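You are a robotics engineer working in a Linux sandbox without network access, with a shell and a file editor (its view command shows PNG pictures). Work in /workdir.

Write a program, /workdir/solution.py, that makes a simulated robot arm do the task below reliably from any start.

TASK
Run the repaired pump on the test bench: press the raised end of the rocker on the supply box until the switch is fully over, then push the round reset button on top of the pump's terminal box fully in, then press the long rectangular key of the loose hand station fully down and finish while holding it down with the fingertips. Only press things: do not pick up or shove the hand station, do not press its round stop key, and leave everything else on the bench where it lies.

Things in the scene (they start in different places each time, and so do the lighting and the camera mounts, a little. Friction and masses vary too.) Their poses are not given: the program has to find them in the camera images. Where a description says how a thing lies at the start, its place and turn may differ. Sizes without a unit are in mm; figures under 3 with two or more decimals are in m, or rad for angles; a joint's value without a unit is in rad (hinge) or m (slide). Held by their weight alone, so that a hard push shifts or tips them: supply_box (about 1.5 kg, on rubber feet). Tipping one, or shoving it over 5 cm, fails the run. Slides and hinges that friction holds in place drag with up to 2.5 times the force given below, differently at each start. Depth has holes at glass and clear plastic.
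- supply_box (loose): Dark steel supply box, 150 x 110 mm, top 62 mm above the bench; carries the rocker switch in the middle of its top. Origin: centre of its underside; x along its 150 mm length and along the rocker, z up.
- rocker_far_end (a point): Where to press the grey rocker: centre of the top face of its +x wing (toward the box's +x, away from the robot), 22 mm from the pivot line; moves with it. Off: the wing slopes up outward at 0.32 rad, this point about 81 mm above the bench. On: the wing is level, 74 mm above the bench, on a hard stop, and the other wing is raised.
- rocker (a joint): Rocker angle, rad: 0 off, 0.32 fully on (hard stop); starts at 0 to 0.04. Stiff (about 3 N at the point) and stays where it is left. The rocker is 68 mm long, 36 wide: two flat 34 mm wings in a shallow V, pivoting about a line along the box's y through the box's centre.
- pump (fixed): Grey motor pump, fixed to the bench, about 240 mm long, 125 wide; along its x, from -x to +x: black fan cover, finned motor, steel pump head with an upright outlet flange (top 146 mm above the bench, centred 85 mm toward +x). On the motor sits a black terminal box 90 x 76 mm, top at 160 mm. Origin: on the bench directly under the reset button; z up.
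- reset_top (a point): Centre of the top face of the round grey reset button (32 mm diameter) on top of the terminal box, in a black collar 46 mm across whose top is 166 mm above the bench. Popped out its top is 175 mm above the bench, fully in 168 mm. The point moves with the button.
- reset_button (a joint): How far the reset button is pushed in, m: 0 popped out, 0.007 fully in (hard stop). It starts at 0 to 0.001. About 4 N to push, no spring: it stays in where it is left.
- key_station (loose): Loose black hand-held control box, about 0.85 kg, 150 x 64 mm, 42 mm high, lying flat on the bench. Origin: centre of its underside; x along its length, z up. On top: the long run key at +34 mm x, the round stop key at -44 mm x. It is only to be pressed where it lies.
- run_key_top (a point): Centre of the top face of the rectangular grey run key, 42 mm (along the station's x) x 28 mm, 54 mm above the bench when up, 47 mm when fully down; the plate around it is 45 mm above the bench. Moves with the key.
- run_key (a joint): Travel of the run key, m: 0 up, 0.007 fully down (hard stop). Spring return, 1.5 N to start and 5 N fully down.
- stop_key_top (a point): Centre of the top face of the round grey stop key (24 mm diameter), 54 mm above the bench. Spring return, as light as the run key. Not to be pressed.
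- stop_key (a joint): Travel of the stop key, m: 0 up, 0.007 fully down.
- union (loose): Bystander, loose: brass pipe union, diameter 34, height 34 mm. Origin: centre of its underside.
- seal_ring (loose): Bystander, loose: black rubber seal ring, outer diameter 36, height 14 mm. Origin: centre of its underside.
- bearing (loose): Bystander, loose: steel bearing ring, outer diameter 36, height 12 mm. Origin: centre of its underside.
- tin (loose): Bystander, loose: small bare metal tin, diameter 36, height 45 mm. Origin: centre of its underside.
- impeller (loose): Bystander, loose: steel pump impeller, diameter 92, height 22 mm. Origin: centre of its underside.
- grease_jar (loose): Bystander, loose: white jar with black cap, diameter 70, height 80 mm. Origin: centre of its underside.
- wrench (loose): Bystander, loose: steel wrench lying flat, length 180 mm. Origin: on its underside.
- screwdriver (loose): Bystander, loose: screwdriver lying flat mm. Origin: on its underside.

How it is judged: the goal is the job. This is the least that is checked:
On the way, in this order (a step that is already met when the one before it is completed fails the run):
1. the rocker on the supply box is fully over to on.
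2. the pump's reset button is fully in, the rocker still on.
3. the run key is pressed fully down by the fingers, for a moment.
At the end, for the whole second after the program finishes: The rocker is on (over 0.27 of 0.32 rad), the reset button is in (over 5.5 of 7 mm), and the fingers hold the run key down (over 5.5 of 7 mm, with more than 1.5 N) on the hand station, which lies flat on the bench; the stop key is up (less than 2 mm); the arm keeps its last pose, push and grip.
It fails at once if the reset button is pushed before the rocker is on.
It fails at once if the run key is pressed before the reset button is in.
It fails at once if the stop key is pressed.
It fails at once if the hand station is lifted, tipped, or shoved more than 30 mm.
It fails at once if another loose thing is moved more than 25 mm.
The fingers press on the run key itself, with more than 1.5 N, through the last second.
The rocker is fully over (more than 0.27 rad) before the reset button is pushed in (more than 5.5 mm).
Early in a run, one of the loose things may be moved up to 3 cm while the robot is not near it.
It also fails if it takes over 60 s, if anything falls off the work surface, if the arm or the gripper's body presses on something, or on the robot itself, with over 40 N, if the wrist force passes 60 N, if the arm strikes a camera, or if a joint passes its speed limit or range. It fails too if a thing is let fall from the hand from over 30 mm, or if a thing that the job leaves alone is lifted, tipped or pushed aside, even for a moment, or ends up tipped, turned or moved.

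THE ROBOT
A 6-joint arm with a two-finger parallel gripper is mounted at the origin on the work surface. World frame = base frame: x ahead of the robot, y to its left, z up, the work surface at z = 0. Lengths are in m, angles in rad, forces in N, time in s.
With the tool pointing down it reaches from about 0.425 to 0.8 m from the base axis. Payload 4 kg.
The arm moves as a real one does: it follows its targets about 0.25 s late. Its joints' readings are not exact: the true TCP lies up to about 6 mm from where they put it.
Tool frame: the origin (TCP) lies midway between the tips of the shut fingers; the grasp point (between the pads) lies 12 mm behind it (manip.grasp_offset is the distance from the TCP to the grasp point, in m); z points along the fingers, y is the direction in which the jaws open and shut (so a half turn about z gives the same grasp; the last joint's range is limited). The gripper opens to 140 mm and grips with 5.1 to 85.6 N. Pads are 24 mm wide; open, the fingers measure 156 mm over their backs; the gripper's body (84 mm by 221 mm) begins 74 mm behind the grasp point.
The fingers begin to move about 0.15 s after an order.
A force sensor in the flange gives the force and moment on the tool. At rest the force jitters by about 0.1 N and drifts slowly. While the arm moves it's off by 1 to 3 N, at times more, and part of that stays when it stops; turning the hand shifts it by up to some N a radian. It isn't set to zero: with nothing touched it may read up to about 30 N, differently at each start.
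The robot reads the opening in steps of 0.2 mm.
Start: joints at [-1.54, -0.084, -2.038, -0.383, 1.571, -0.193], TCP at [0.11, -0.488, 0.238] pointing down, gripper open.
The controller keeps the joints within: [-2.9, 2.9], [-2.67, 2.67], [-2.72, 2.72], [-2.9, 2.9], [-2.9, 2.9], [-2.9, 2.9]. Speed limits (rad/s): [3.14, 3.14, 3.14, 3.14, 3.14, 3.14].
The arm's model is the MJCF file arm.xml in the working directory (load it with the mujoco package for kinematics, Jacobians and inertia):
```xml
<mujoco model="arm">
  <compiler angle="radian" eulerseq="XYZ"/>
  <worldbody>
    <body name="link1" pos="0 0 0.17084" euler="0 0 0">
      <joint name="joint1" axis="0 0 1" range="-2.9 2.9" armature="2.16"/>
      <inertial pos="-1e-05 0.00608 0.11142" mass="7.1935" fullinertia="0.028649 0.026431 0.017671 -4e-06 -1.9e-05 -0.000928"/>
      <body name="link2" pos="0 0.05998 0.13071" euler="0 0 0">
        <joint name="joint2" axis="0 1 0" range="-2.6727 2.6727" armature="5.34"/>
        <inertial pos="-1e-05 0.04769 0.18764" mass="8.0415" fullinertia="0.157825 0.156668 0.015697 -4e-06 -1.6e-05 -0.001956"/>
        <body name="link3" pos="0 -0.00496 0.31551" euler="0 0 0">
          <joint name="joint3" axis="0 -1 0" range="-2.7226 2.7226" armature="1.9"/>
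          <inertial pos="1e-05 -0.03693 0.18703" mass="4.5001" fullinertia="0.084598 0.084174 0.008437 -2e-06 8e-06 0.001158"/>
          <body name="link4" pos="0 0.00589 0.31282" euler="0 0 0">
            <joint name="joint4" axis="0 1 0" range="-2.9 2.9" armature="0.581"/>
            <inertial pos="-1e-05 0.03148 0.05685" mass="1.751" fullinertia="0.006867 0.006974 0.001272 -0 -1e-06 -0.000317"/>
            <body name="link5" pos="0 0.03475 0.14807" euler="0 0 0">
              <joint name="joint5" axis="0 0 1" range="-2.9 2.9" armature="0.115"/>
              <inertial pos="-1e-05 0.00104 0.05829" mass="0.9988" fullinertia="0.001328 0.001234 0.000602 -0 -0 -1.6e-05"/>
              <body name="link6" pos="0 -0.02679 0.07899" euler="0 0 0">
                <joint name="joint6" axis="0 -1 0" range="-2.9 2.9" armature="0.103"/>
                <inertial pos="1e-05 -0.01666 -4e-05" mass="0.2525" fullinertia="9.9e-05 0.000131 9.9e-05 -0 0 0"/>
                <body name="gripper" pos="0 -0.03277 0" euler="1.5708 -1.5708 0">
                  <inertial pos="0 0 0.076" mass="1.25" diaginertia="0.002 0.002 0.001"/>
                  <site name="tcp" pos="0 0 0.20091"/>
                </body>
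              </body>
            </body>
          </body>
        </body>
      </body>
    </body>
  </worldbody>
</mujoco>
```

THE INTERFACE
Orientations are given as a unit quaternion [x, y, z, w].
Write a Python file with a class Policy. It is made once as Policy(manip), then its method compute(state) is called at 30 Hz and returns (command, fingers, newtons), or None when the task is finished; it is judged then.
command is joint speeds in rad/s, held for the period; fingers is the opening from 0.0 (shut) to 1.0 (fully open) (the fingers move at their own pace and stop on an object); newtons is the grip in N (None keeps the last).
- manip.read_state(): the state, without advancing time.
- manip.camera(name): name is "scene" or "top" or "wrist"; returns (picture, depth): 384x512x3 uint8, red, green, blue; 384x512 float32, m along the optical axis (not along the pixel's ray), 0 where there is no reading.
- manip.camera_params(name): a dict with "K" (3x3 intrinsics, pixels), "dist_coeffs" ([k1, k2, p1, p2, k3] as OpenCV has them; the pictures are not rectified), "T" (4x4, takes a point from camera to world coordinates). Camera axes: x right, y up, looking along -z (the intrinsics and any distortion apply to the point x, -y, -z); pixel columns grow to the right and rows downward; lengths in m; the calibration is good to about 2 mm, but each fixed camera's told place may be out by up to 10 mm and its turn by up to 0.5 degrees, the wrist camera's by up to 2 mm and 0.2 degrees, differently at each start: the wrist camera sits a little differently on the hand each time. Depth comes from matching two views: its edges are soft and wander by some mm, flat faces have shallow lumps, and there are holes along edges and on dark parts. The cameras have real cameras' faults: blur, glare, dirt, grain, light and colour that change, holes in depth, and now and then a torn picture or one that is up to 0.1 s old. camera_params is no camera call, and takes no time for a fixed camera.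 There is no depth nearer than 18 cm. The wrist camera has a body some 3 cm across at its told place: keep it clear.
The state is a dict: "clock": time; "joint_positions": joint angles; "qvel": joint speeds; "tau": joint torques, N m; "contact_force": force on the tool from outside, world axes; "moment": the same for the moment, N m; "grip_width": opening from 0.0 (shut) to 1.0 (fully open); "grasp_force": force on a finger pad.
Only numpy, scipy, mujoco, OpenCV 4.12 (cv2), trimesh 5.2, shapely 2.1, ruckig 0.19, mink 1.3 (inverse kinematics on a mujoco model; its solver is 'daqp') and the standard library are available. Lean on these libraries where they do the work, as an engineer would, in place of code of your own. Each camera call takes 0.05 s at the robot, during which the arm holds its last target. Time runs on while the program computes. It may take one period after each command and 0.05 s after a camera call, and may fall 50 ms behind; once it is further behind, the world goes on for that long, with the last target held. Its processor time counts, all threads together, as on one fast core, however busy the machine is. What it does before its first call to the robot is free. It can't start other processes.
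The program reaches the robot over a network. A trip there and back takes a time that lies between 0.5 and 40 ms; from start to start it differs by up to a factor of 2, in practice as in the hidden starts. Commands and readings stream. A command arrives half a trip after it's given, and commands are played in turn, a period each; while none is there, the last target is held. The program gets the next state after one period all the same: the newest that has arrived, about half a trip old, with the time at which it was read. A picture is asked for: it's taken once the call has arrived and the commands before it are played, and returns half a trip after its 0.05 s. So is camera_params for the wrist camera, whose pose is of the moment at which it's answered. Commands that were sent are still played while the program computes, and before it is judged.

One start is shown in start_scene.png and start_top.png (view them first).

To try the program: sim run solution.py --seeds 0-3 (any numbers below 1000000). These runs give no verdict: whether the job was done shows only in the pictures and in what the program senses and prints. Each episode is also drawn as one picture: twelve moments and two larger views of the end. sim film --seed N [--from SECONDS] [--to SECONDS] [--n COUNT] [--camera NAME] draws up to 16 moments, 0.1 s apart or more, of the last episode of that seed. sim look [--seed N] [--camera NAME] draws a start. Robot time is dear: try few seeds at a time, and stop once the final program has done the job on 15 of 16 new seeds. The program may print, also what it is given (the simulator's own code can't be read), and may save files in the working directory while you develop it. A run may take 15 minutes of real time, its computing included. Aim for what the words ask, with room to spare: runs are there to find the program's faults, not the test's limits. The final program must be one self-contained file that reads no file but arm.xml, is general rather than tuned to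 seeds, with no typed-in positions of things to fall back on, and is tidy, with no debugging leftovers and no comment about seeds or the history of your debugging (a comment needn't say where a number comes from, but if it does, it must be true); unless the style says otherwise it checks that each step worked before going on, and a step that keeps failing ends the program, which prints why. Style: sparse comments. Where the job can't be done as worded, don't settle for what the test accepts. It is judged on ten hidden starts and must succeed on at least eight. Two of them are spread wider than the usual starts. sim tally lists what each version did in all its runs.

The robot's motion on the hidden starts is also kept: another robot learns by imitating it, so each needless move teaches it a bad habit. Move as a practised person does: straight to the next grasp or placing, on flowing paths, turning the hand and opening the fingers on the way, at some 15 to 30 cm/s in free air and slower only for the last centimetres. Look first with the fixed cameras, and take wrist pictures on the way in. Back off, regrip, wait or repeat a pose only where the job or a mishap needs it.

View /workdir/start_scene.png

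View /workdir/start_top.png

```bash
cd /workdir; ls -la; sim --help; sim run --help; sim look --help; sim film --help; nproc; python -V
```

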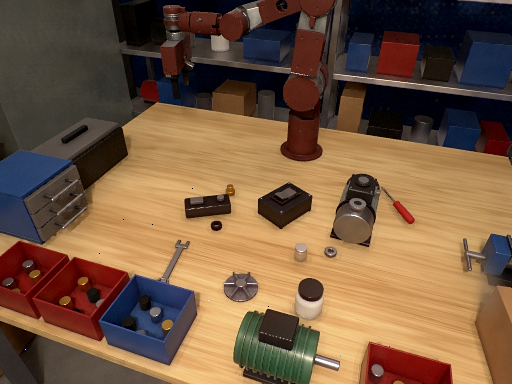

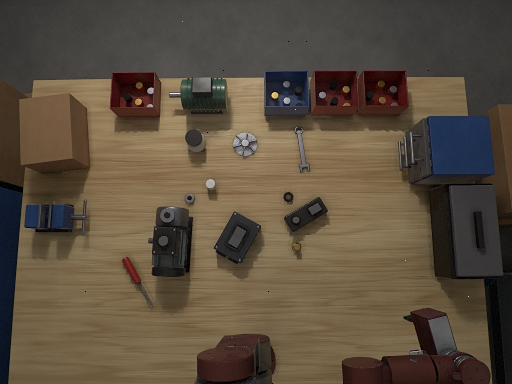

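```text
total 556
drwxr-xr-x  3 agent agent   4096 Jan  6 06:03 .
drwxr-xr-x 23 root  root    4096 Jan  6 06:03 ..
-rw-r--r--  1 agent agent   2104 Jan  1  1970 arm.xml
drwxr-xr-x  2 agent agent   4096 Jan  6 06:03 pics
-rw-r--r--  1 agent agent 303734 Jan  1  1970 start_scene.png
-rw-r--r--  1 agent agent 243136 Jan  1  1970 start_top.png
usage: sim [-h] {run,look,film,tally} ...

positional arguments:
  {run,look,film,tally}

options:
  -h, --help            show this help message and exit
usage: sim run [-h] [--seeds SEEDS] [--film] program

positional arguments:
  program

options:
  -h, --help     show this help message and exit
  --seeds SEEDS
  --film
usage: sim look [-h] [--seed SEED] [--camera CAMERA]

options:
  -h, --help       show this help message and exit
  --seed SEED
  --camera CAMERA
usage: sim film [-h] [--seed SEED] [--from START] [--to STOP] [--n N]
                [--camera CAMERA]

options:
  -h, --help       show this help message and exit
  --seed SEED
  --from START
  --to STOP
  --n N
  --camera CAMERA
4
Python 3.13.15
```

```bash
cd /workdir; mkdir -p data; cat > grab.py <<'E'
import numpy as np, pickle, os, time
class Policy:
    def __init__(s, m): s.m=m
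    def compute(s, st):
        d={'st':st}
        for c in ['top','scene','wrist']:
            d[c]=[s.m.camera(c) for _ in range(2)]; d[c+'_p']=s.m.camera_params(c)
        n=len(os.listdir('data'))
        pickle.dump(d,open(f'data/g{n}.pkl','wb'))
        if n==0: print(st, d['top_p'],d['scene_p'],d['wrist_p'], s.m.grasp_offset, dir(s.m))
        return None
E
sim run grab.py --seeds 0-7; ls data pics; sim tally
```

```text
seed 0: ran (1.64 s)
  peaks (forces smoothed over 0.04 s; joint_speed as a share of its limit): {'wrist_N': 0.1, 'joint_speed': 0.0}
seed 1: ran (1.66 s)
  peaks (forces smoothed over 0.04 s; joint_speed as a share of its limit): {'wrist_N': 0.1, 'joint_speed': 0.0}
seed 2: ran (1.64 s)
  peaks (forces smoothed over 0.04 s; joint_speed as a share of its limit): {'wrist_N': 0.1, 'joint_speed': 0.0}
seed 3: ran (1.64 s)
  peaks (forces smoothed over 0.04 s; joint_speed as a share of its limit): {'wrist_N': 0.1, 'joint_speed': 0.0}
  printed:
    {'clock': 0.0, 'joint_positions': array([-1.54047125, -0.08372749, -2.04723615, -0.37857701,  1.57083351,
           -0.19250037]), 'qvel': array([-0.00252635,  0.00107986,  0.00137283,  0.00065789, -0.00143062,
           -0.00082277]), 'tau': array([-2.18361884e-05, -2.62602331e+01,  2.57992672e+01, -6.08155878e+00,
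           -8.67569583e-04, -1.74227194e-03]), 'contact_force': array([2.58636345, 0.17256409, 0.59890212]), 'moment': array([-0.00660384, -0.03263395,  0.02415667]), 'grasp_force': 0.0, 'grip_width': 0.9999572832123024} {'K': array([[370.49066667,   0.        , 255.66533333],
           [  0.        , 370.33066667, 195.948     ],
           [  0.        ,   0.        ,   1.        ]]), 'dist_coeffs': array([-7.390e-03, -5.318e-02, -5.800e-04,  2.000e-05,  3.621e-02]), 'T': array([[ 0.01504306,  0.99551985, -0.09334845,  0.40468797],
           [-0.99988507,  0.01480138, -0.00328082, -0.0371108 ],
           [-0.00188444,  0.09338707,  0.9956281 ,  1.3625507 ],
           [ 0.        ,  0.        ,  0.        ,  1.        ]])} {'K': array([[369.616     ,   0.        , 258.42266667],
           [  0.        , 369.728     , 193.20133333],
           [  0.        ,   0.        ,   1.        ]]), 'dist_coeffs': array([ 5.900e-03, -4.444e-02, -1.500e-04, -7.000e-05,  3.001e-02]), 'T': array([[-0.33656615, -0.550713  ,  0.76383141,  1.37589429],
           [ 0.94164507, -0.19228998,  0.27627728,  0.26450784],
           [-0.00527236,  0.81224366,  0.58329447,  0.77141725],
           [ 0.        ,  0.        ,  0.        ,  1.        ]])} {'K': array([[369.136,   0.   , 256.492],
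           [  0.   , 369.12 , 195.996],
           [  0.   ,   0.   ,   1.   ]]), 'dist_coeffs': array([ 0.00547, -0.0467 , -0.00018, -0.0003 ,  0.03208]), 'T': array([[-0.97510654,  0.21418879,  0.05736202,  0.10942442],
           [-0.22172322, -0.93898523, -0.26295541, -0.56619464],
           [-0.00246001, -0.26912803,  0.96310127,  0.41302771],
           [ 0.        ,  0.        ,  0.        ,  1.        ]])} 0.0115 ['IKError', '__class__', '__delattr__', '__dict__', '__dir__', '__doc__', '__eq__', '__format__', '__ge__', '__getattribute__', '__getstate__', '__gt__', '__hash__', '__init__', '__init_subclass__', '__le__', '__lt__', '__module__', '__ne__', '__new__', '__reduce__', '__reduce_ex__', '__repr__', '__setattr__', '__sizeof__', '__str__', '__subclasshook__', '__weakref__', 'camera', 'camera_params', 'grasp_offset', 'read_state']
seed 4: ran (1.65 s)
  peaks (forces smoothed over 0.04 s; joint_speed as a share of its limit): {'wrist_N': 0.1, 'joint_speed': 0.0}
seed 5: ran (1.65 s)
  peaks (forces smoothed over 0.04 s; joint_speed as a share of its limit): {'wrist_N': 0.1, 'joint_speed': 0.0}
seed 6: ran (1.66 s)
  peaks (forces smoothed over 0.04 s; joint_speed as a share of its limit): {'wrist_N': 0.1, 'joint_speed': 0.0}
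seed 7: ran (1.64 s)
  peaks (forces smoothed over 0.04 s; joint_speed as a share of its limit): {'wrist_N': 0.1, 'joint_speed': 0.0}
8 run
data:
g0.pkl
g1.pkl
g2.pkl
g3.pkl
g4.pkl
g5.pkl
g6.pkl
g7.pkl

pics:
version 1, grab.py: 8 runs, on seeds 0-7; peak wrist force 0 N, highest fall 0 mm, largest shift of a thing to be left alone 0 mm
The program as it stands hasn't run.
```

```bash
cd /workdir; cat > v.py <<'E'
import pickle,numpy as np,cv2,glob
def cloud(dep,p):
    K,D,T=p['K'],p['dist_coeffs'],p['T']
    u,v=np.meshgrid(np.arange(512),np.arange(384))
    n=cv2.undistortPoints(np.stack([u,v],-1).reshape(-1,1,2).astype(np.float32),K,D).reshape(384,512,2)
    P=np.stack([n[...,0]*dep,-n[...,1]*dep,-dep],-1)
    return P@T[:3,:3].T+T[:3,3]
if __name__=='__main__':
  for c,(x0,x1,y0,y1) in {'top':(120,376,160,320),'scene':(150,406,130,290)}.items():
    rows=[]
    for i in range(8):
        d=pickle.load(open(f'data/g{i}.pkl','rb'))
        im,dep=d[c][0]; P=cloud(dep,d[c+'_p'])
        h=cv2.applyColorMap(np.clip((P[...,2]+.02)/.2*255,0,255).astype(np.uint8),cv2.COLORMAP_TURBO); h[dep==0]=0
        rows.append(cv2.resize(np.hstack([im[y0:y1,x0:x1,::-1],h[y0:y1,x0:x1]]),None,fx=2,fy=2,interpolation=cv2.INTER_CUBIC))
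    cv2.imwrite(f'{c}.png',np.hstack([np.vstack(rows[:4]),np.vstack(rows[4:])]))
E
python v.py
```

View /workdir/top.png

View /workdir/scene.png

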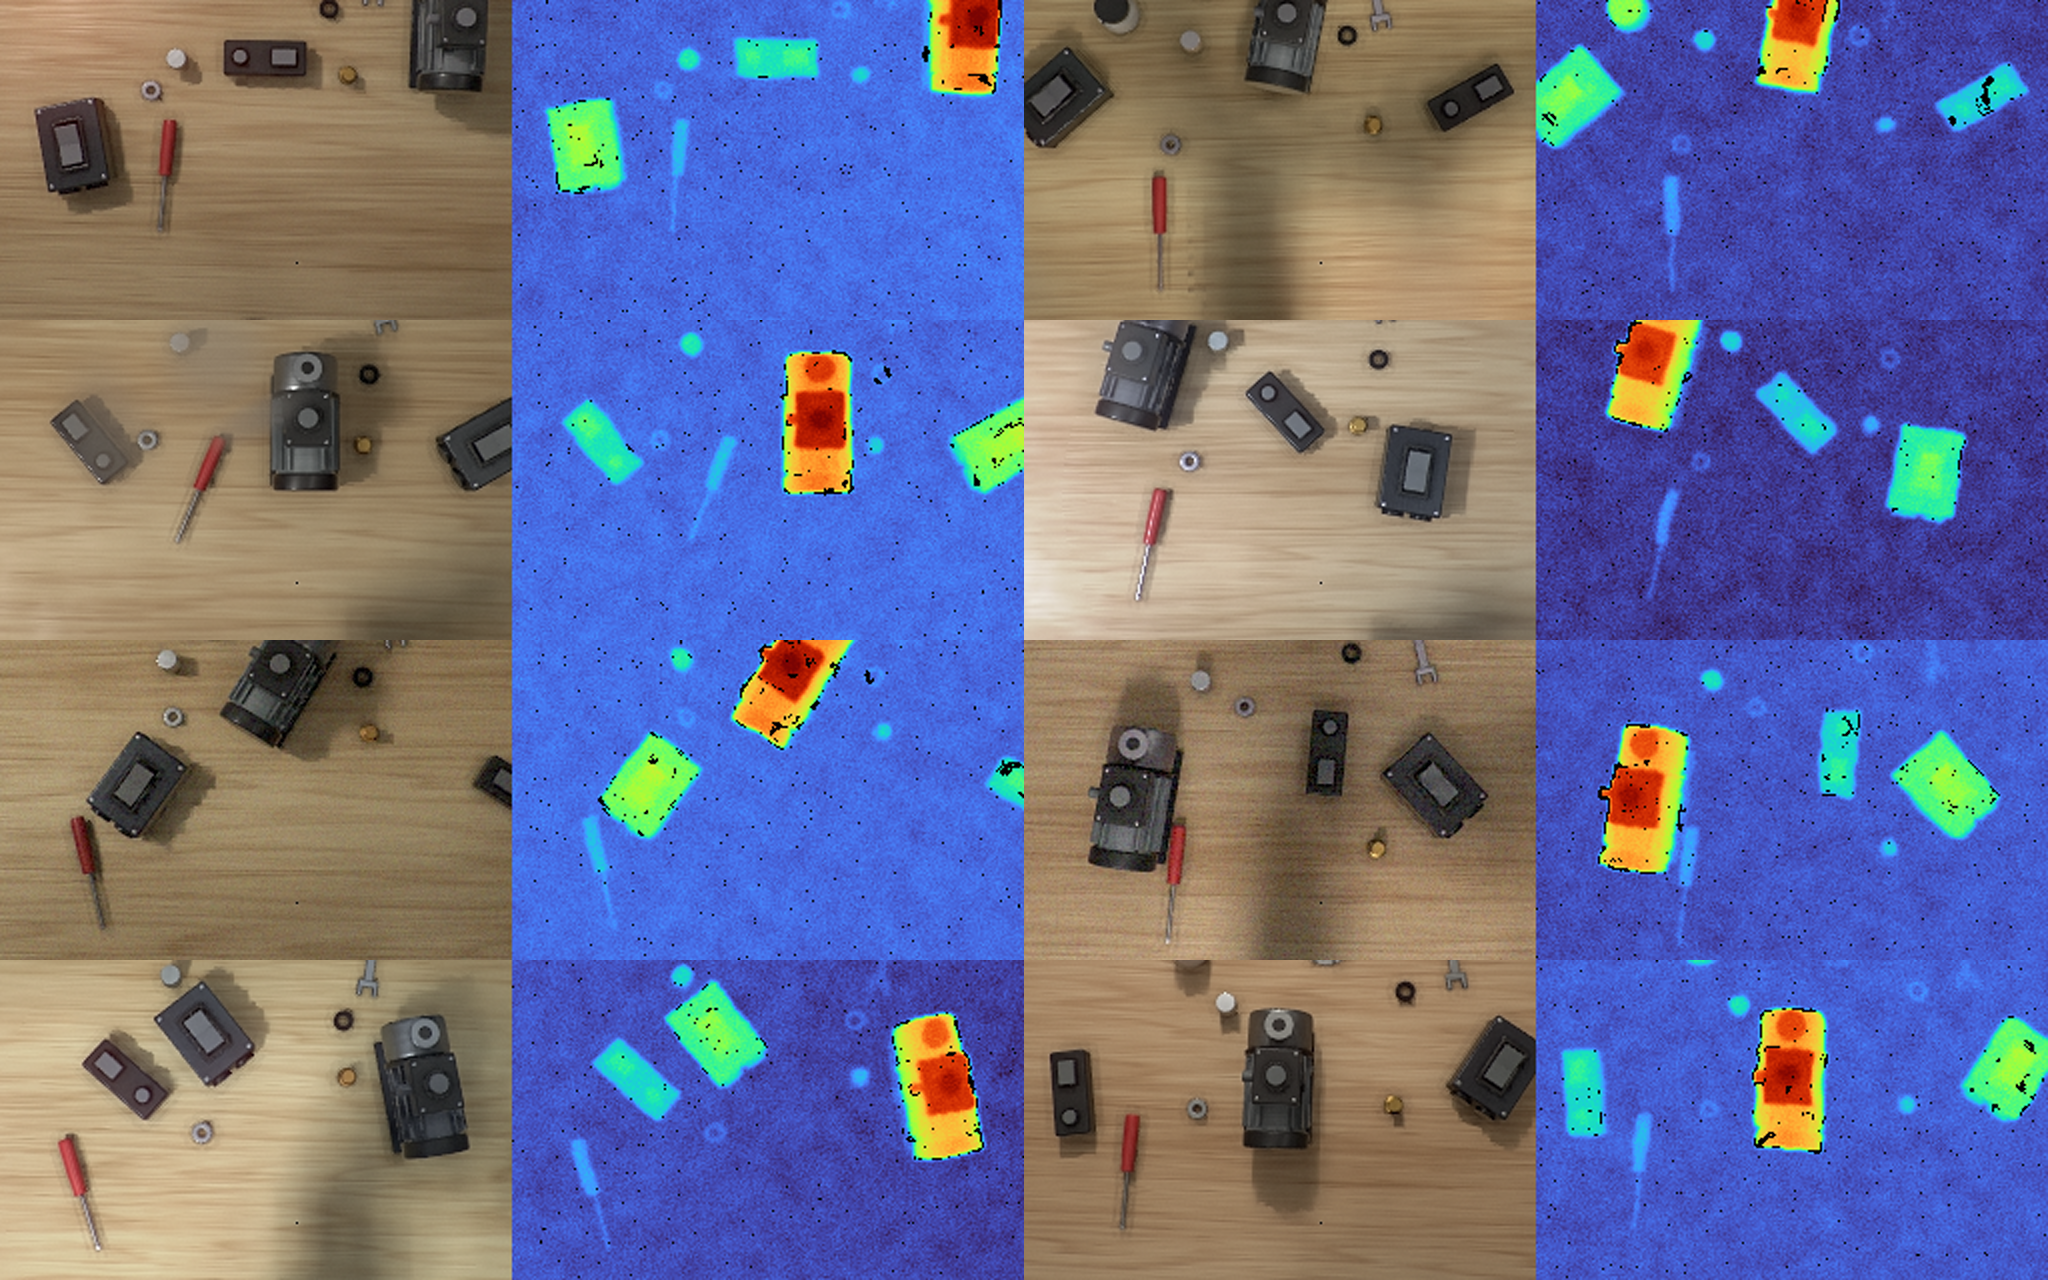

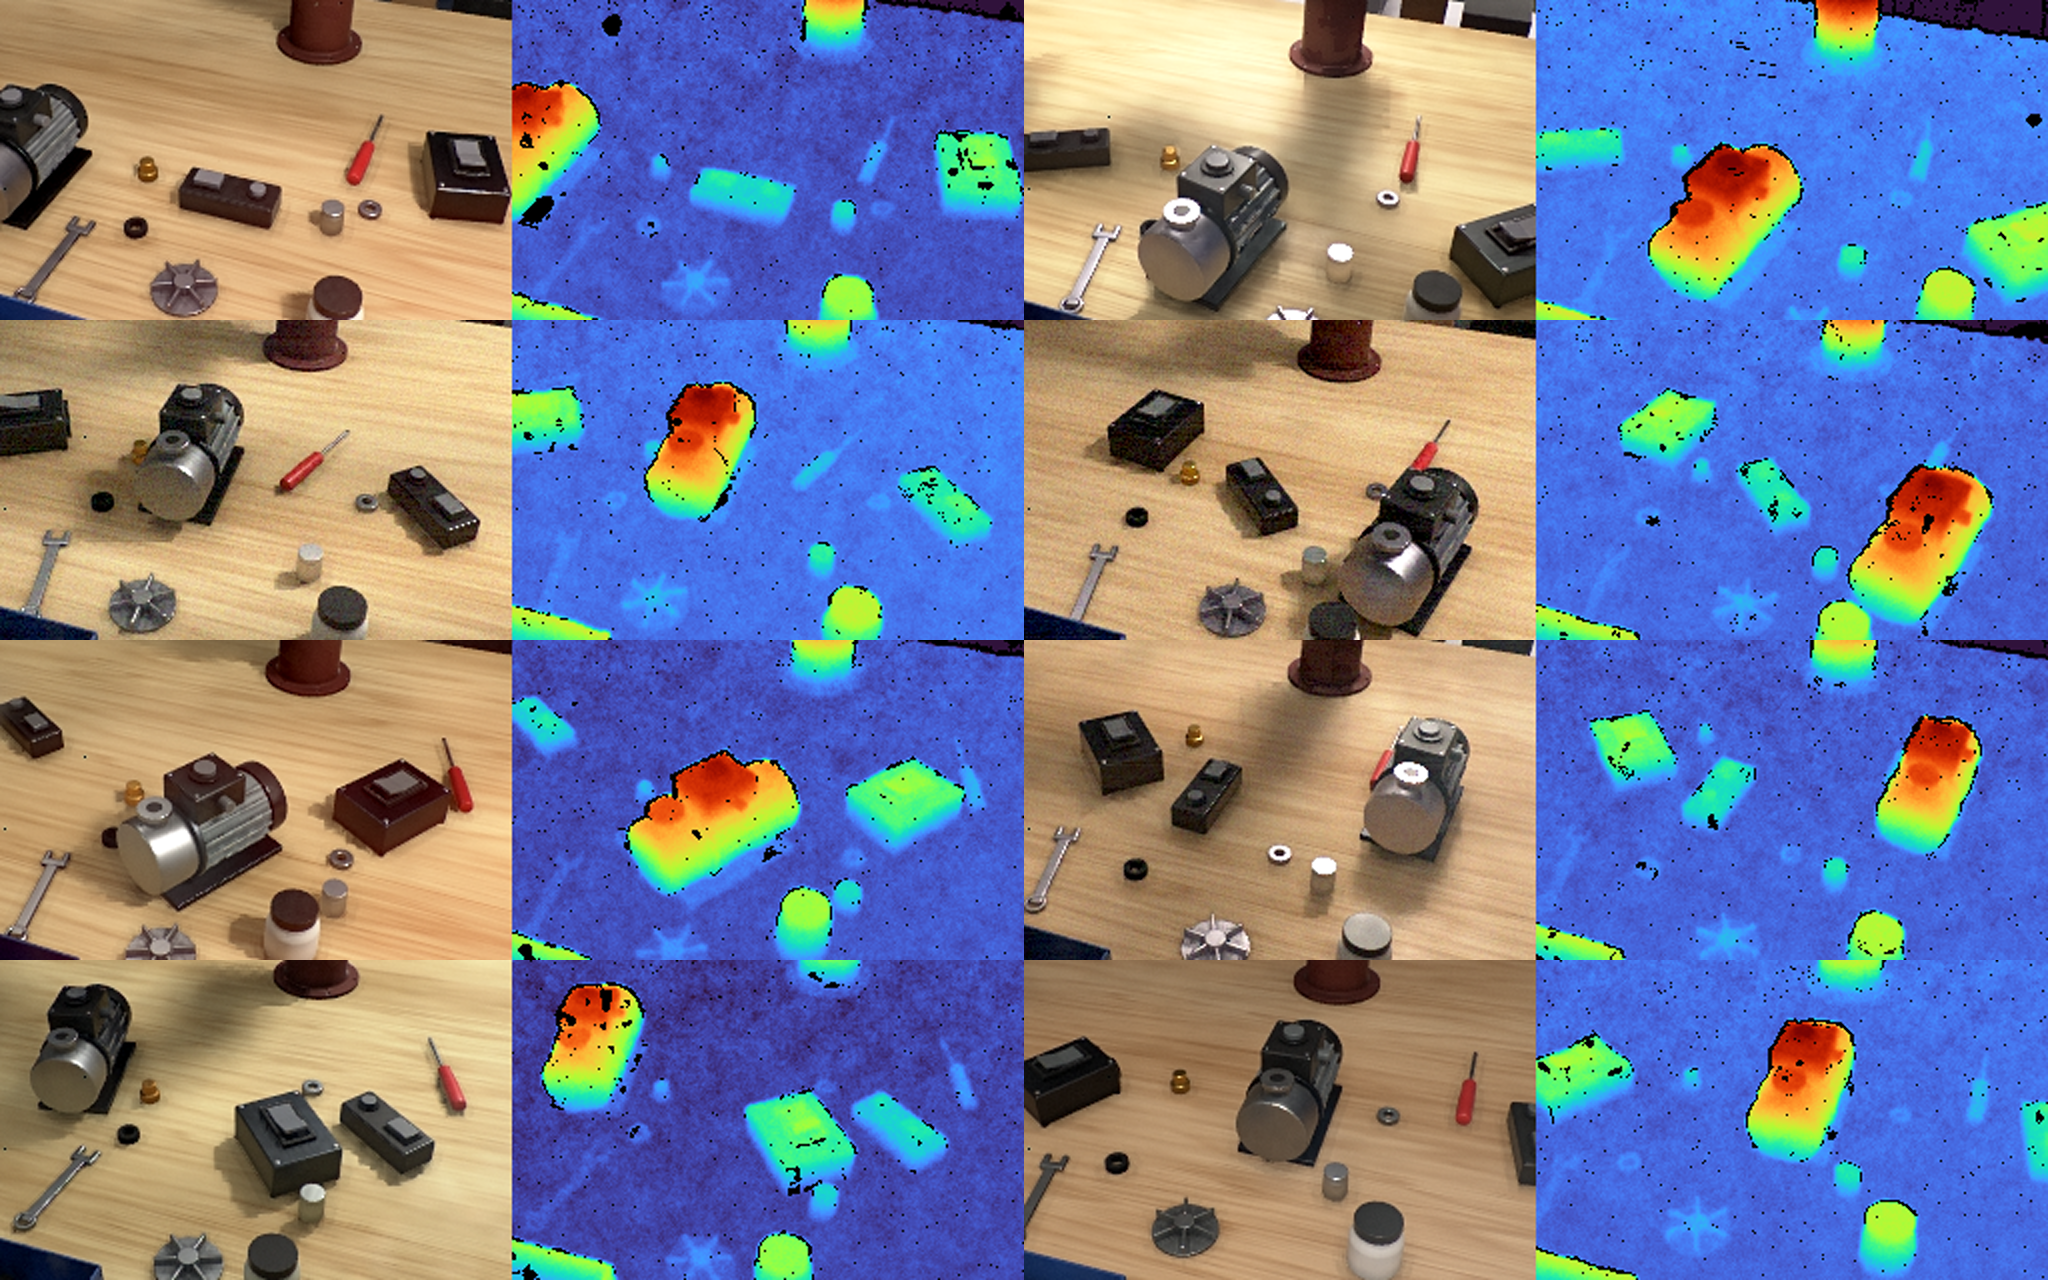

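```bash
cd /workdir; cat > t.py <<'E'
import pickle,numpy as np,cv2,mujoco
from v import cloud
np.set_printoptions(precision=4,suppress=True)
m=mujoco.MjModel.from_xml_path('arm.xml');dd=mujoco.MjData(m)
ims=[]
for i in range(8):
    d=pickle.load(open(f'data/g{i}.pkl','rb'))
    dd.qpos[:]=d['st']['joint_positions'];mujoco.mj_kinematics(m,dd)
    T=np.eye(4);T[:3,:3]=dd.site_xmat[0].reshape(3,3);T[:3,3]=dd.site_xpos[0]
    X=np.linalg.inv(T)@d['wrist_p']['T']
    if i==0: print(T,X)
    print(dd.qpos,X[:3,3],X[:3,2],d['top_p']['T'][:3,3],d['st']['contact_force'])
    if i<2: ims.append(np.hstack([d['wrist'][0][0][...,::-1],d['top'][0][0][...,::-1],d['scene'][0][0][...,::-1]]))
cv2.imwrite('w.png',np.vstack(ims))
E
python t.py
```

View /workdir/w.png

```text
[[ 0.221  -0.9753 -0.0004  0.1104]
 [-0.9752 -0.221   0.0141 -0.4829]
 [-0.0139 -0.0027 -0.9999  0.2326]
 [ 0.      0.      0.      1.    ]] [[ 0.0008  0.9667  0.2557  0.0786]
 [ 1.     -0.0007 -0.0005  0.0188]
 [-0.0003  0.2557 -0.9667 -0.1816]
 [ 0.      0.      0.      1.    ]]
[-1.5405 -0.0837 -2.0472 -0.3786  1.5708 -0.1925] [ 0.0786  0.0188 -0.1816] [ 0.2557 -0.0005 -0.9667] [ 0.4047 -0.0371  1.3626] [2.5864 0.1726 0.5989]
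[-1.5405 -0.0837 -2.0472 -0.3786  1.5708 -0.1925] [ 0.0786  0.0188 -0.1816] [ 0.2558 -0.0005 -0.9667] [ 0.3805 -0.0255  1.3461] [ 2.9571  5.3062 -8.8638]
[-1.5405 -0.0837 -2.0472 -0.3786  1.5708 -0.1925] [ 0.0786  0.0188 -0.1816] [ 0.2558 -0.0005 -0.9667] [ 0.3762 -0.0338  1.3305] [-0.2245 -1.8089 -7.6783]
[-1.5405 -0.0837 -2.0472 -0.3786  1.5708 -0.1925] [ 0.0786  0.0188 -0.1816] [ 0.2557 -0.0005 -0.9667] [ 0.3749 -0.0033  1.3248] [ 0.6859 -5.3276 -2.2929]
[-1.5405 -0.0837 -2.0472 -0.3786  1.5708 -0.1925] [ 0.0786  0.0188 -0.1816] [ 0.2557 -0.0005 -0.9667] [ 0.3924 -0.033   1.3468] [-6.6444 -0.7222 -1.9142]
[-1.5405 -0.0837 -2.0472 -0.3786  1.5708 -0.1925] [ 0.0786  0.0188 -0.1816] [ 0.2558 -0.0005 -0.9667] [ 0.3808 -0.0255  1.3557] [ 1.0573 -6.1841 -1.2659]
[-1.5405 -0.0837 -2.0472 -0.3786  1.5708 -0.1925] [ 0.0786  0.0188 -0.1816] [ 0.2557 -0.0005 -0.9667] [ 0.3709 -0.0196  1.3252] [-2.614   7.181   0.7682]
[-1.5405 -0.0837 -2.0472 -0.3786  1.5708 -0.1925] [ 0.0786  0.0188 -0.1816] [ 0.2558 -0.0005 -0.9667] [ 0.3588 -0.0262  1.3343] [ 1.5328 -5.0209  0.5111]
```

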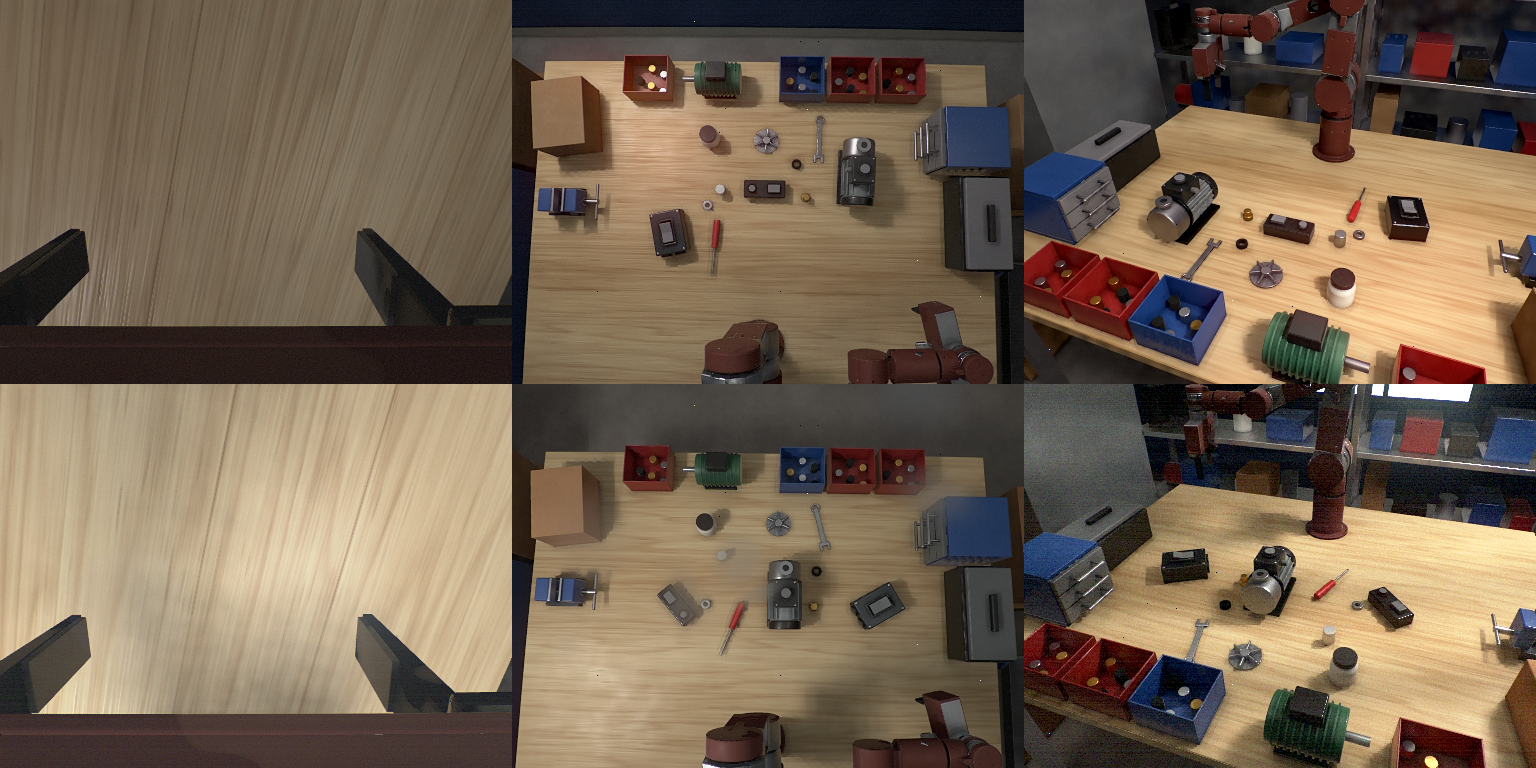

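```bash
cd /workdir; cat > per.py <<'E'
import numpy as np, cv2
from scipy import ndimage

class Lens:
    def __init__(self, params):
        self.K, self.dist = np.array(params["K"]), np.array(params["dist_coeffs"])
        px = np.mgrid[:384, :512][::-1].reshape(2, -1).T.astype(np.float32)
        n = cv2.undistortPoints(px[:, None], self.K, self.dist).reshape(384, 512, 2)
        self.rays = np.dstack([n[..., 0], -n[..., 1], -np.ones((384, 512))]).astype(np.float32)
    def points(self, depth, T):
        return (self.rays * depth[..., None]) @ T[:3, :3].T.astype(np.float32) + T[:3, 3].astype(np.float32)

CELL=0.004; ORG=np.array([0.0,-0.8]); SHAPE=(250,400)
def height_map(lens, depth, T):
    P=lens.points(depth,T)[depth>0]
    b=P[(np.abs(P[:,2])<0.03)&(P[:,0]>0.2)&(P[:,0]<0.85)&(np.abs(P[:,1])<0.55)][::5]
    keep=np.ones(len(b),bool)
    A=np.c_[b[:,:2],np.ones(len(b))]
    for tol in (0.012,0.006,0.005):
        c=np.linalg.lstsq(A[keep],b[keep,2],rcond=None)[0]; keep=np.abs(A@c-b[:,2])<tol
    P[:,2]-=P[:,:2]@c[:2]+c[2]
    ij=np.round((P[:,:2]-ORG)/CELL).astype(int)
    ok=((ij>=0)&(ij<SHAPE)).all(1)
    H=np.full(SHAPE,-1,np.float32)
    np.maximum.at(H,tuple(ij[ok].T),P[ok,2])
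    idx=ndimage.distance_transform_edt(H==-1,return_distances=False,return_indices=True)
    return cv2.medianBlur(H[tuple(idx)],3),c
def find(H,size,top,tol):
    on=(np.abs(H-top)<tol).astype(np.float32); low=(H<top-0.02).astype(np.float32)
    n=int(np.hypot(*size)/2/CELL)+6
    X,Y=np.mgrid[-n:n+1,-n:n+1]*CELL
    gx,gy=np.indices(SHAPE)*CELL+ORG[:,None,None]
    r=np.hypot(gx,gy); zone=(r>0.33)&(r<0.9)&(gx>0.15)
    best=(-1,)
    for a in np.arange(0,np.pi,np.pi/24):
        u=X*np.cos(a)+Y*np.sin(a); v=-X*np.sin(a)+Y*np.cos(a)
        d=np.maximum(np.abs(u)-size[0]/2,np.abs(v)-size[1]/2)
        i=(d<-0.002).astype(np.float32); o=((d>0.004)&(d<0.016)).astype(np.float32)
        s=cv2.filter2D(on,-1,i/i.sum())*cv2.filter2D(low,-1,o/o.sum())*zone
        k=np.unravel_index(s.argmax(),SHAPE)
        if s[k]>best[0]: best=(s[k],np.array(k)*CELL+ORG,a)
    return best
if __name__=='__main__':
    import pickle,time
    ims=[]
    for i in range(8):
        d=pickle.load(open(f'data/g{i}.pkl','rb')); L=Lens(d['top_p'])
        t=time.time();H,c=height_map(L,d['top'][0][1],d['top_p']['T']);t1=time.time()
        print(i,c.round(4))
        im=cv2.applyColorMap(np.clip((H+.02)/.2*255,0,255).astype(np.uint8),cv2.COLORMAP_TURBO)
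        for sz,top,tol in [((.15,.11),.067,.014),((.15,.064),.045,.012),((.09,.076),.164,.014)]:
            s,p,a=find(H,sz,top,tol);print('  ',round(s,2),p,round(np.degrees(a)),'r',np.hypot(*p).round(2),'az',round(np.degrees(np.arctan2(p[1],p[0]))))
            k=(p-ORG)/CELL
            cv2.polylines(im,[cv2.boxPoints(((k[1],k[0]),(sz[1]/CELL,sz[0]/CELL),-np.degrees(a))).round().astype(int)],True,(255,255,255))
        print(t1-t,time.time()-t1)
        ims.append(im[::-1,::-1])
    cv2.imwrite('w.png',np.hstack([np.vstack(ims[:4]),np.vstack(ims[4:])]))
E
python per.py
```

View /workdir/w.png

```text
0 [-0.0028 -0.0064  0.0064]
   0.93 [0.392 0.316] 7 r 0.5 az 39
   0.9 [ 0.556 -0.02 ] 90 r 0.56 az -2
   0.94 [ 0.612 -0.344] 0 r 0.7 az -29
0.0840611457824707 1.6928386688232422
1 [-0.004  -0.0004  0.0075]
   0.93 [ 0.464 -0.408] 120 r 0.62 az -41
   0.94 [0.464 0.3  ] 37 r 0.55 az 33
   1.0 [ 0.492 -0.08 ] 0 r 0.5 az -9
0.06949830055236816 1.6462678909301758
2 [0.0016 0.0023 0.005 ]
   0.96 [0.42  0.236] 142 r 0.48 az 29
   0.95 [ 0.408 -0.424] 60 r 0.59 az -46
   0.97 [ 0.608 -0.008] 142 r 0.61 az -1
0.0690762996673584 1.6305530071258545
3 [-0.0004  0.0073 -0.0043]
   0.95 [0.544 0.088] 37 r 0.55 az 9
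   0.94 [0.468 0.228] 45 r 0.52 az 26
   0.94 [ 0.456 -0.288] 7 r 0.54 az -32
0.07325291633605957 1.7280421257019043
4 [-0.0026  0.0018 -0.0048]
   0.94 [0.532 0.396] 127 r 0.66 az 37
   0.93 [ 0.516 -0.344] 120 r 0.62 az -34
   0.97 [ 0.648 -0.02 ] 165 r 0.65 az -2
0.07513785362243652 1.8108501434326172
5 [-0.0004  0.0001 -0.0088]
   0.94 [ 0.4  -0.24] 172 r 0.47 az -31
   0.94 [ 0.512 -0.012] 45 r 0.51 az -1
   0.96 [0.6   0.236] 165 r 0.64 az 21
0.07023835182189941 1.7091023921966553
6 [ 0.0025 -0.0049 -0.0018]
   0.96 [ 0.444 -0.276] 45 r 0.52 az -32
   0.91 [ 0.496 -0.092] 0 r 0.5 az -11
   0.97 [0.408 0.236] 0 r 0.47 az 30
0.06860780715942383 1.747136116027832
7 [ 0.0057 -0.0009 -0.0014]
   0.95 [ 0.504 -0.36 ] 142 r 0.62 az -36
   0.97 [0.44  0.388] 7 r 0.59 az 41
   0.98 [0.468 0.024] 0 r 0.47 az 3
0.07027173042297363 1.714005470275879
```

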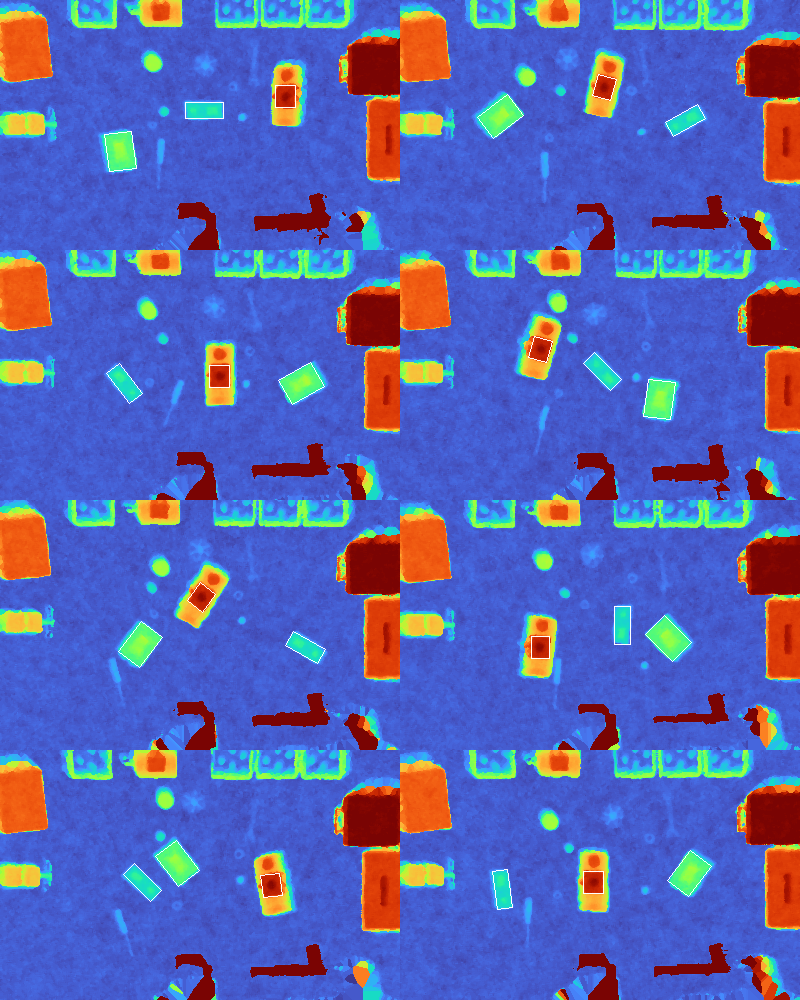

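```bash
cd /workdir; mkdir -p logs; cat > probe.py <<'E'
import numpy as np, cv2, mujoco, mink, pickle, os
from scipy import ndimage
E
sed -n '/^class Lens/,/^if __name__/p' per.py | sed '$d' >> probe.py; cat >> probe.py <<'E'
DT=1/30
class Policy:
    def __init__(s,m):
        s.m=m; s.model=mujoco.MjModel.from_xml_path('arm.xml'); s.cfg=mink.Configuration(s.model); s.d=mujoco.MjData(s.model)
        s.task=mink.FrameTask('tcp','site',1.0,0.3); s.g=s.run(); s.log=[]; s.pics=[]; s.ph=''
    def fk(s,q):
        s.d.qpos[:]=q; mujoco.mj_kinematics(s.model,s.d); T=np.eye(4);T[:3,:3]=s.d.site_xmat[0].reshape(3,3);T[:3,3]=s.d.site_xpos[0]; return T
    def compute(s,st):
        s.st=st
        v=next(s.g,None)
        if v is None:
            pickle.dump((s.log,s.pics,s.info),open(f'logs/p{os.getpid()}_{abs(hash(float(st["tau"][1])))%10000}.pkl','wb')); return None
        s.log.append((st,s.cfg.q.copy(),s.p.copy(),s.ph))
        return v,0.0,20.0
    def step(s,p,yaw):
        s.p=p; c,n=np.cos(yaw),np.sin(yaw); T=np.eye(4); T[:3,:3]=[[c,n,0],[n,-c,0],[0,0,-1]]; T[:3,3]=p
        s.task.set_target(mink.SE3.from_matrix(T)); v=mink.solve_ik(s.cfg,[s.task],DT,'daqp',1e-6); v=np.clip(v,-2,2); s.cfg.integrate_inplace(v,DT); return v
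    def run(s):
        m=s.m; s.cfg.update(s.st['joint_positions']); T=s.fk(s.cfg.q); s.p=T[:3,3].copy()
        tp=m.camera_params('top'); top=m.camera('top'); H,c=height_map(Lens(tp),top[1],tp['T'])
        f=[find(H,*a) for a in [((.15,.11),.067,.014),((.09,.076),.164,.014),((.15,.064),.045,.012)]]
        s.info=(tp,top,f,m.camera_params('wrist'))
        goals=[]
        for k,(sc,p,a) in enumerate(f):
            e=np.array([np.cos(a),np.sin(a)])
            if k==0 and e@p<0: e=-e
            if k==2:
                def g(x):
                    P=np.linalg.inv(tp['T'])@np.r_[x,.054,1]; u=tp['K']@np.array([P[0],-P[1],-P[2]]); u=(u[:2]/u[2]).round().astype(int); return top[0][u[1]-5:u[1]+6,u[0]-5:u[0]+6].mean()
                if g(p+.034*e)<g(p-.034*e): e=-e
            goals.append(np.r_[p+e*[.022,0,.034][k],[.081,.175,.054][k]])
        for k,g in enumerate(goals):
            p0=s.p.copy(); p1=g+[0,0,.02]; zt=max(.27,p0[2]+.01)
            u=np.linspace(0,1,200); w=3*u**2-2*u**3
            z=(1-u)**3*p0[2]+3*u*(1-u)**2*.33+3*u*u*(1-u)*.33+u**3*p1[2]
            az=np.arctan2(p0[1],p0[0])*(1-w)+w*np.arctan2(p1[1],p1[0]); r=np.hypot(*p0[:2])*(1-w)+w*np.hypot(*p1[:2])
            P=np.c_[r*np.cos(az),r*np.sin(az),z]; L=np.r_[0,np.cumsum(np.linalg.norm(np.diff(P,axis=0),axis=1))]
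            if k==0: y0=np.arctan2(T[1,0],T[0,0])-az[0]
            x=v=0; shots=[.24,.20,.16,.12,.09,.06,.03,.005]; s.ph=f'move{k}'
            while x<L[-1]:
                v=min(.25,v+.8*DT,np.sqrt(.01**2+2*.4*(L[-1]-x))); x+=v*DT
                p=np.array([np.interp(x,L,P[:,i]) for i in range(3)]); yaw=np.arctan2(p[1],p[0])+y0
                yield s.step(p,yaw)
                if shots and L[-1]-x<shots[0]:
                    shots.pop(0); t0=s.st['clock']; im=m.camera('wrist'); st=m.read_state()
                    s.pics.append((k,t0,st,im))
            s.ph=f'hover{k}'
            for _ in range(20): yield s.step(p,yaw)
            s.pics.append((k,s.st['clock'],s.st,m.camera('wrist')))
            s.ph=f'press{k}'; f0=s.st['contact_force'][2]
            while s.st['contact_force'][2]-f0<12 and p[2]>g[2]-.03:
                p=p-[0,0,.012*DT]; yield s.step(p,yaw)
            s.ph=f'hold{k}'
            for _ in range(20): yield s.step(p,yaw)
E
sim run probe.py --seeds 0-3; ls logs pics
```

```text
seed 0: ran (24.97 s, 0.28 s of it while the program computed)
  peaks (forces smoothed over 0.04 s; joint_speed as a share of its limit): {'wrist_N': 59.89, 'joint_speed': 0.22}
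seed 1: ran (27.45 s, 0.3 s of it while the program computed)
  peaks (forces smoothed over 0.04 s; joint_speed as a share of its limit): {'wrist_N': 54.22, 'joint_speed': 0.23}
seed 2: ran (26.8 s, 0.33 s of it while the program computed)
  peaks (forces smoothed over 0.04 s; joint_speed as a share of its limit): {'wrist_N': 51.74, 'joint_speed': 0.29}
seed 3: ran (28.41 s, 0.31 s of it while the program computed)
  peaks (forces smoothed over 0.04 s; joint_speed as a share of its limit): {'wrist_N': 57.69, 'joint_speed': 0.25}
seed 0 drawn, picture: /workdir/pics/film_12_0.png
seed 1 drawn, picture: /workdir/pics/film_12_1.png
seed 2 drawn, picture: /workdir/pics/film_12_2.png
seed 3 drawn, picture: /workdir/pics/film_12_3.png
4 run
logs:
p3379_8713.pkl
p3380_7915.pkl
p3381_4283.pkl
p3384_9481.pkl

pics:
film_12_0.png
film_12_1.png
film_12_2.png
film_12_3.png
```

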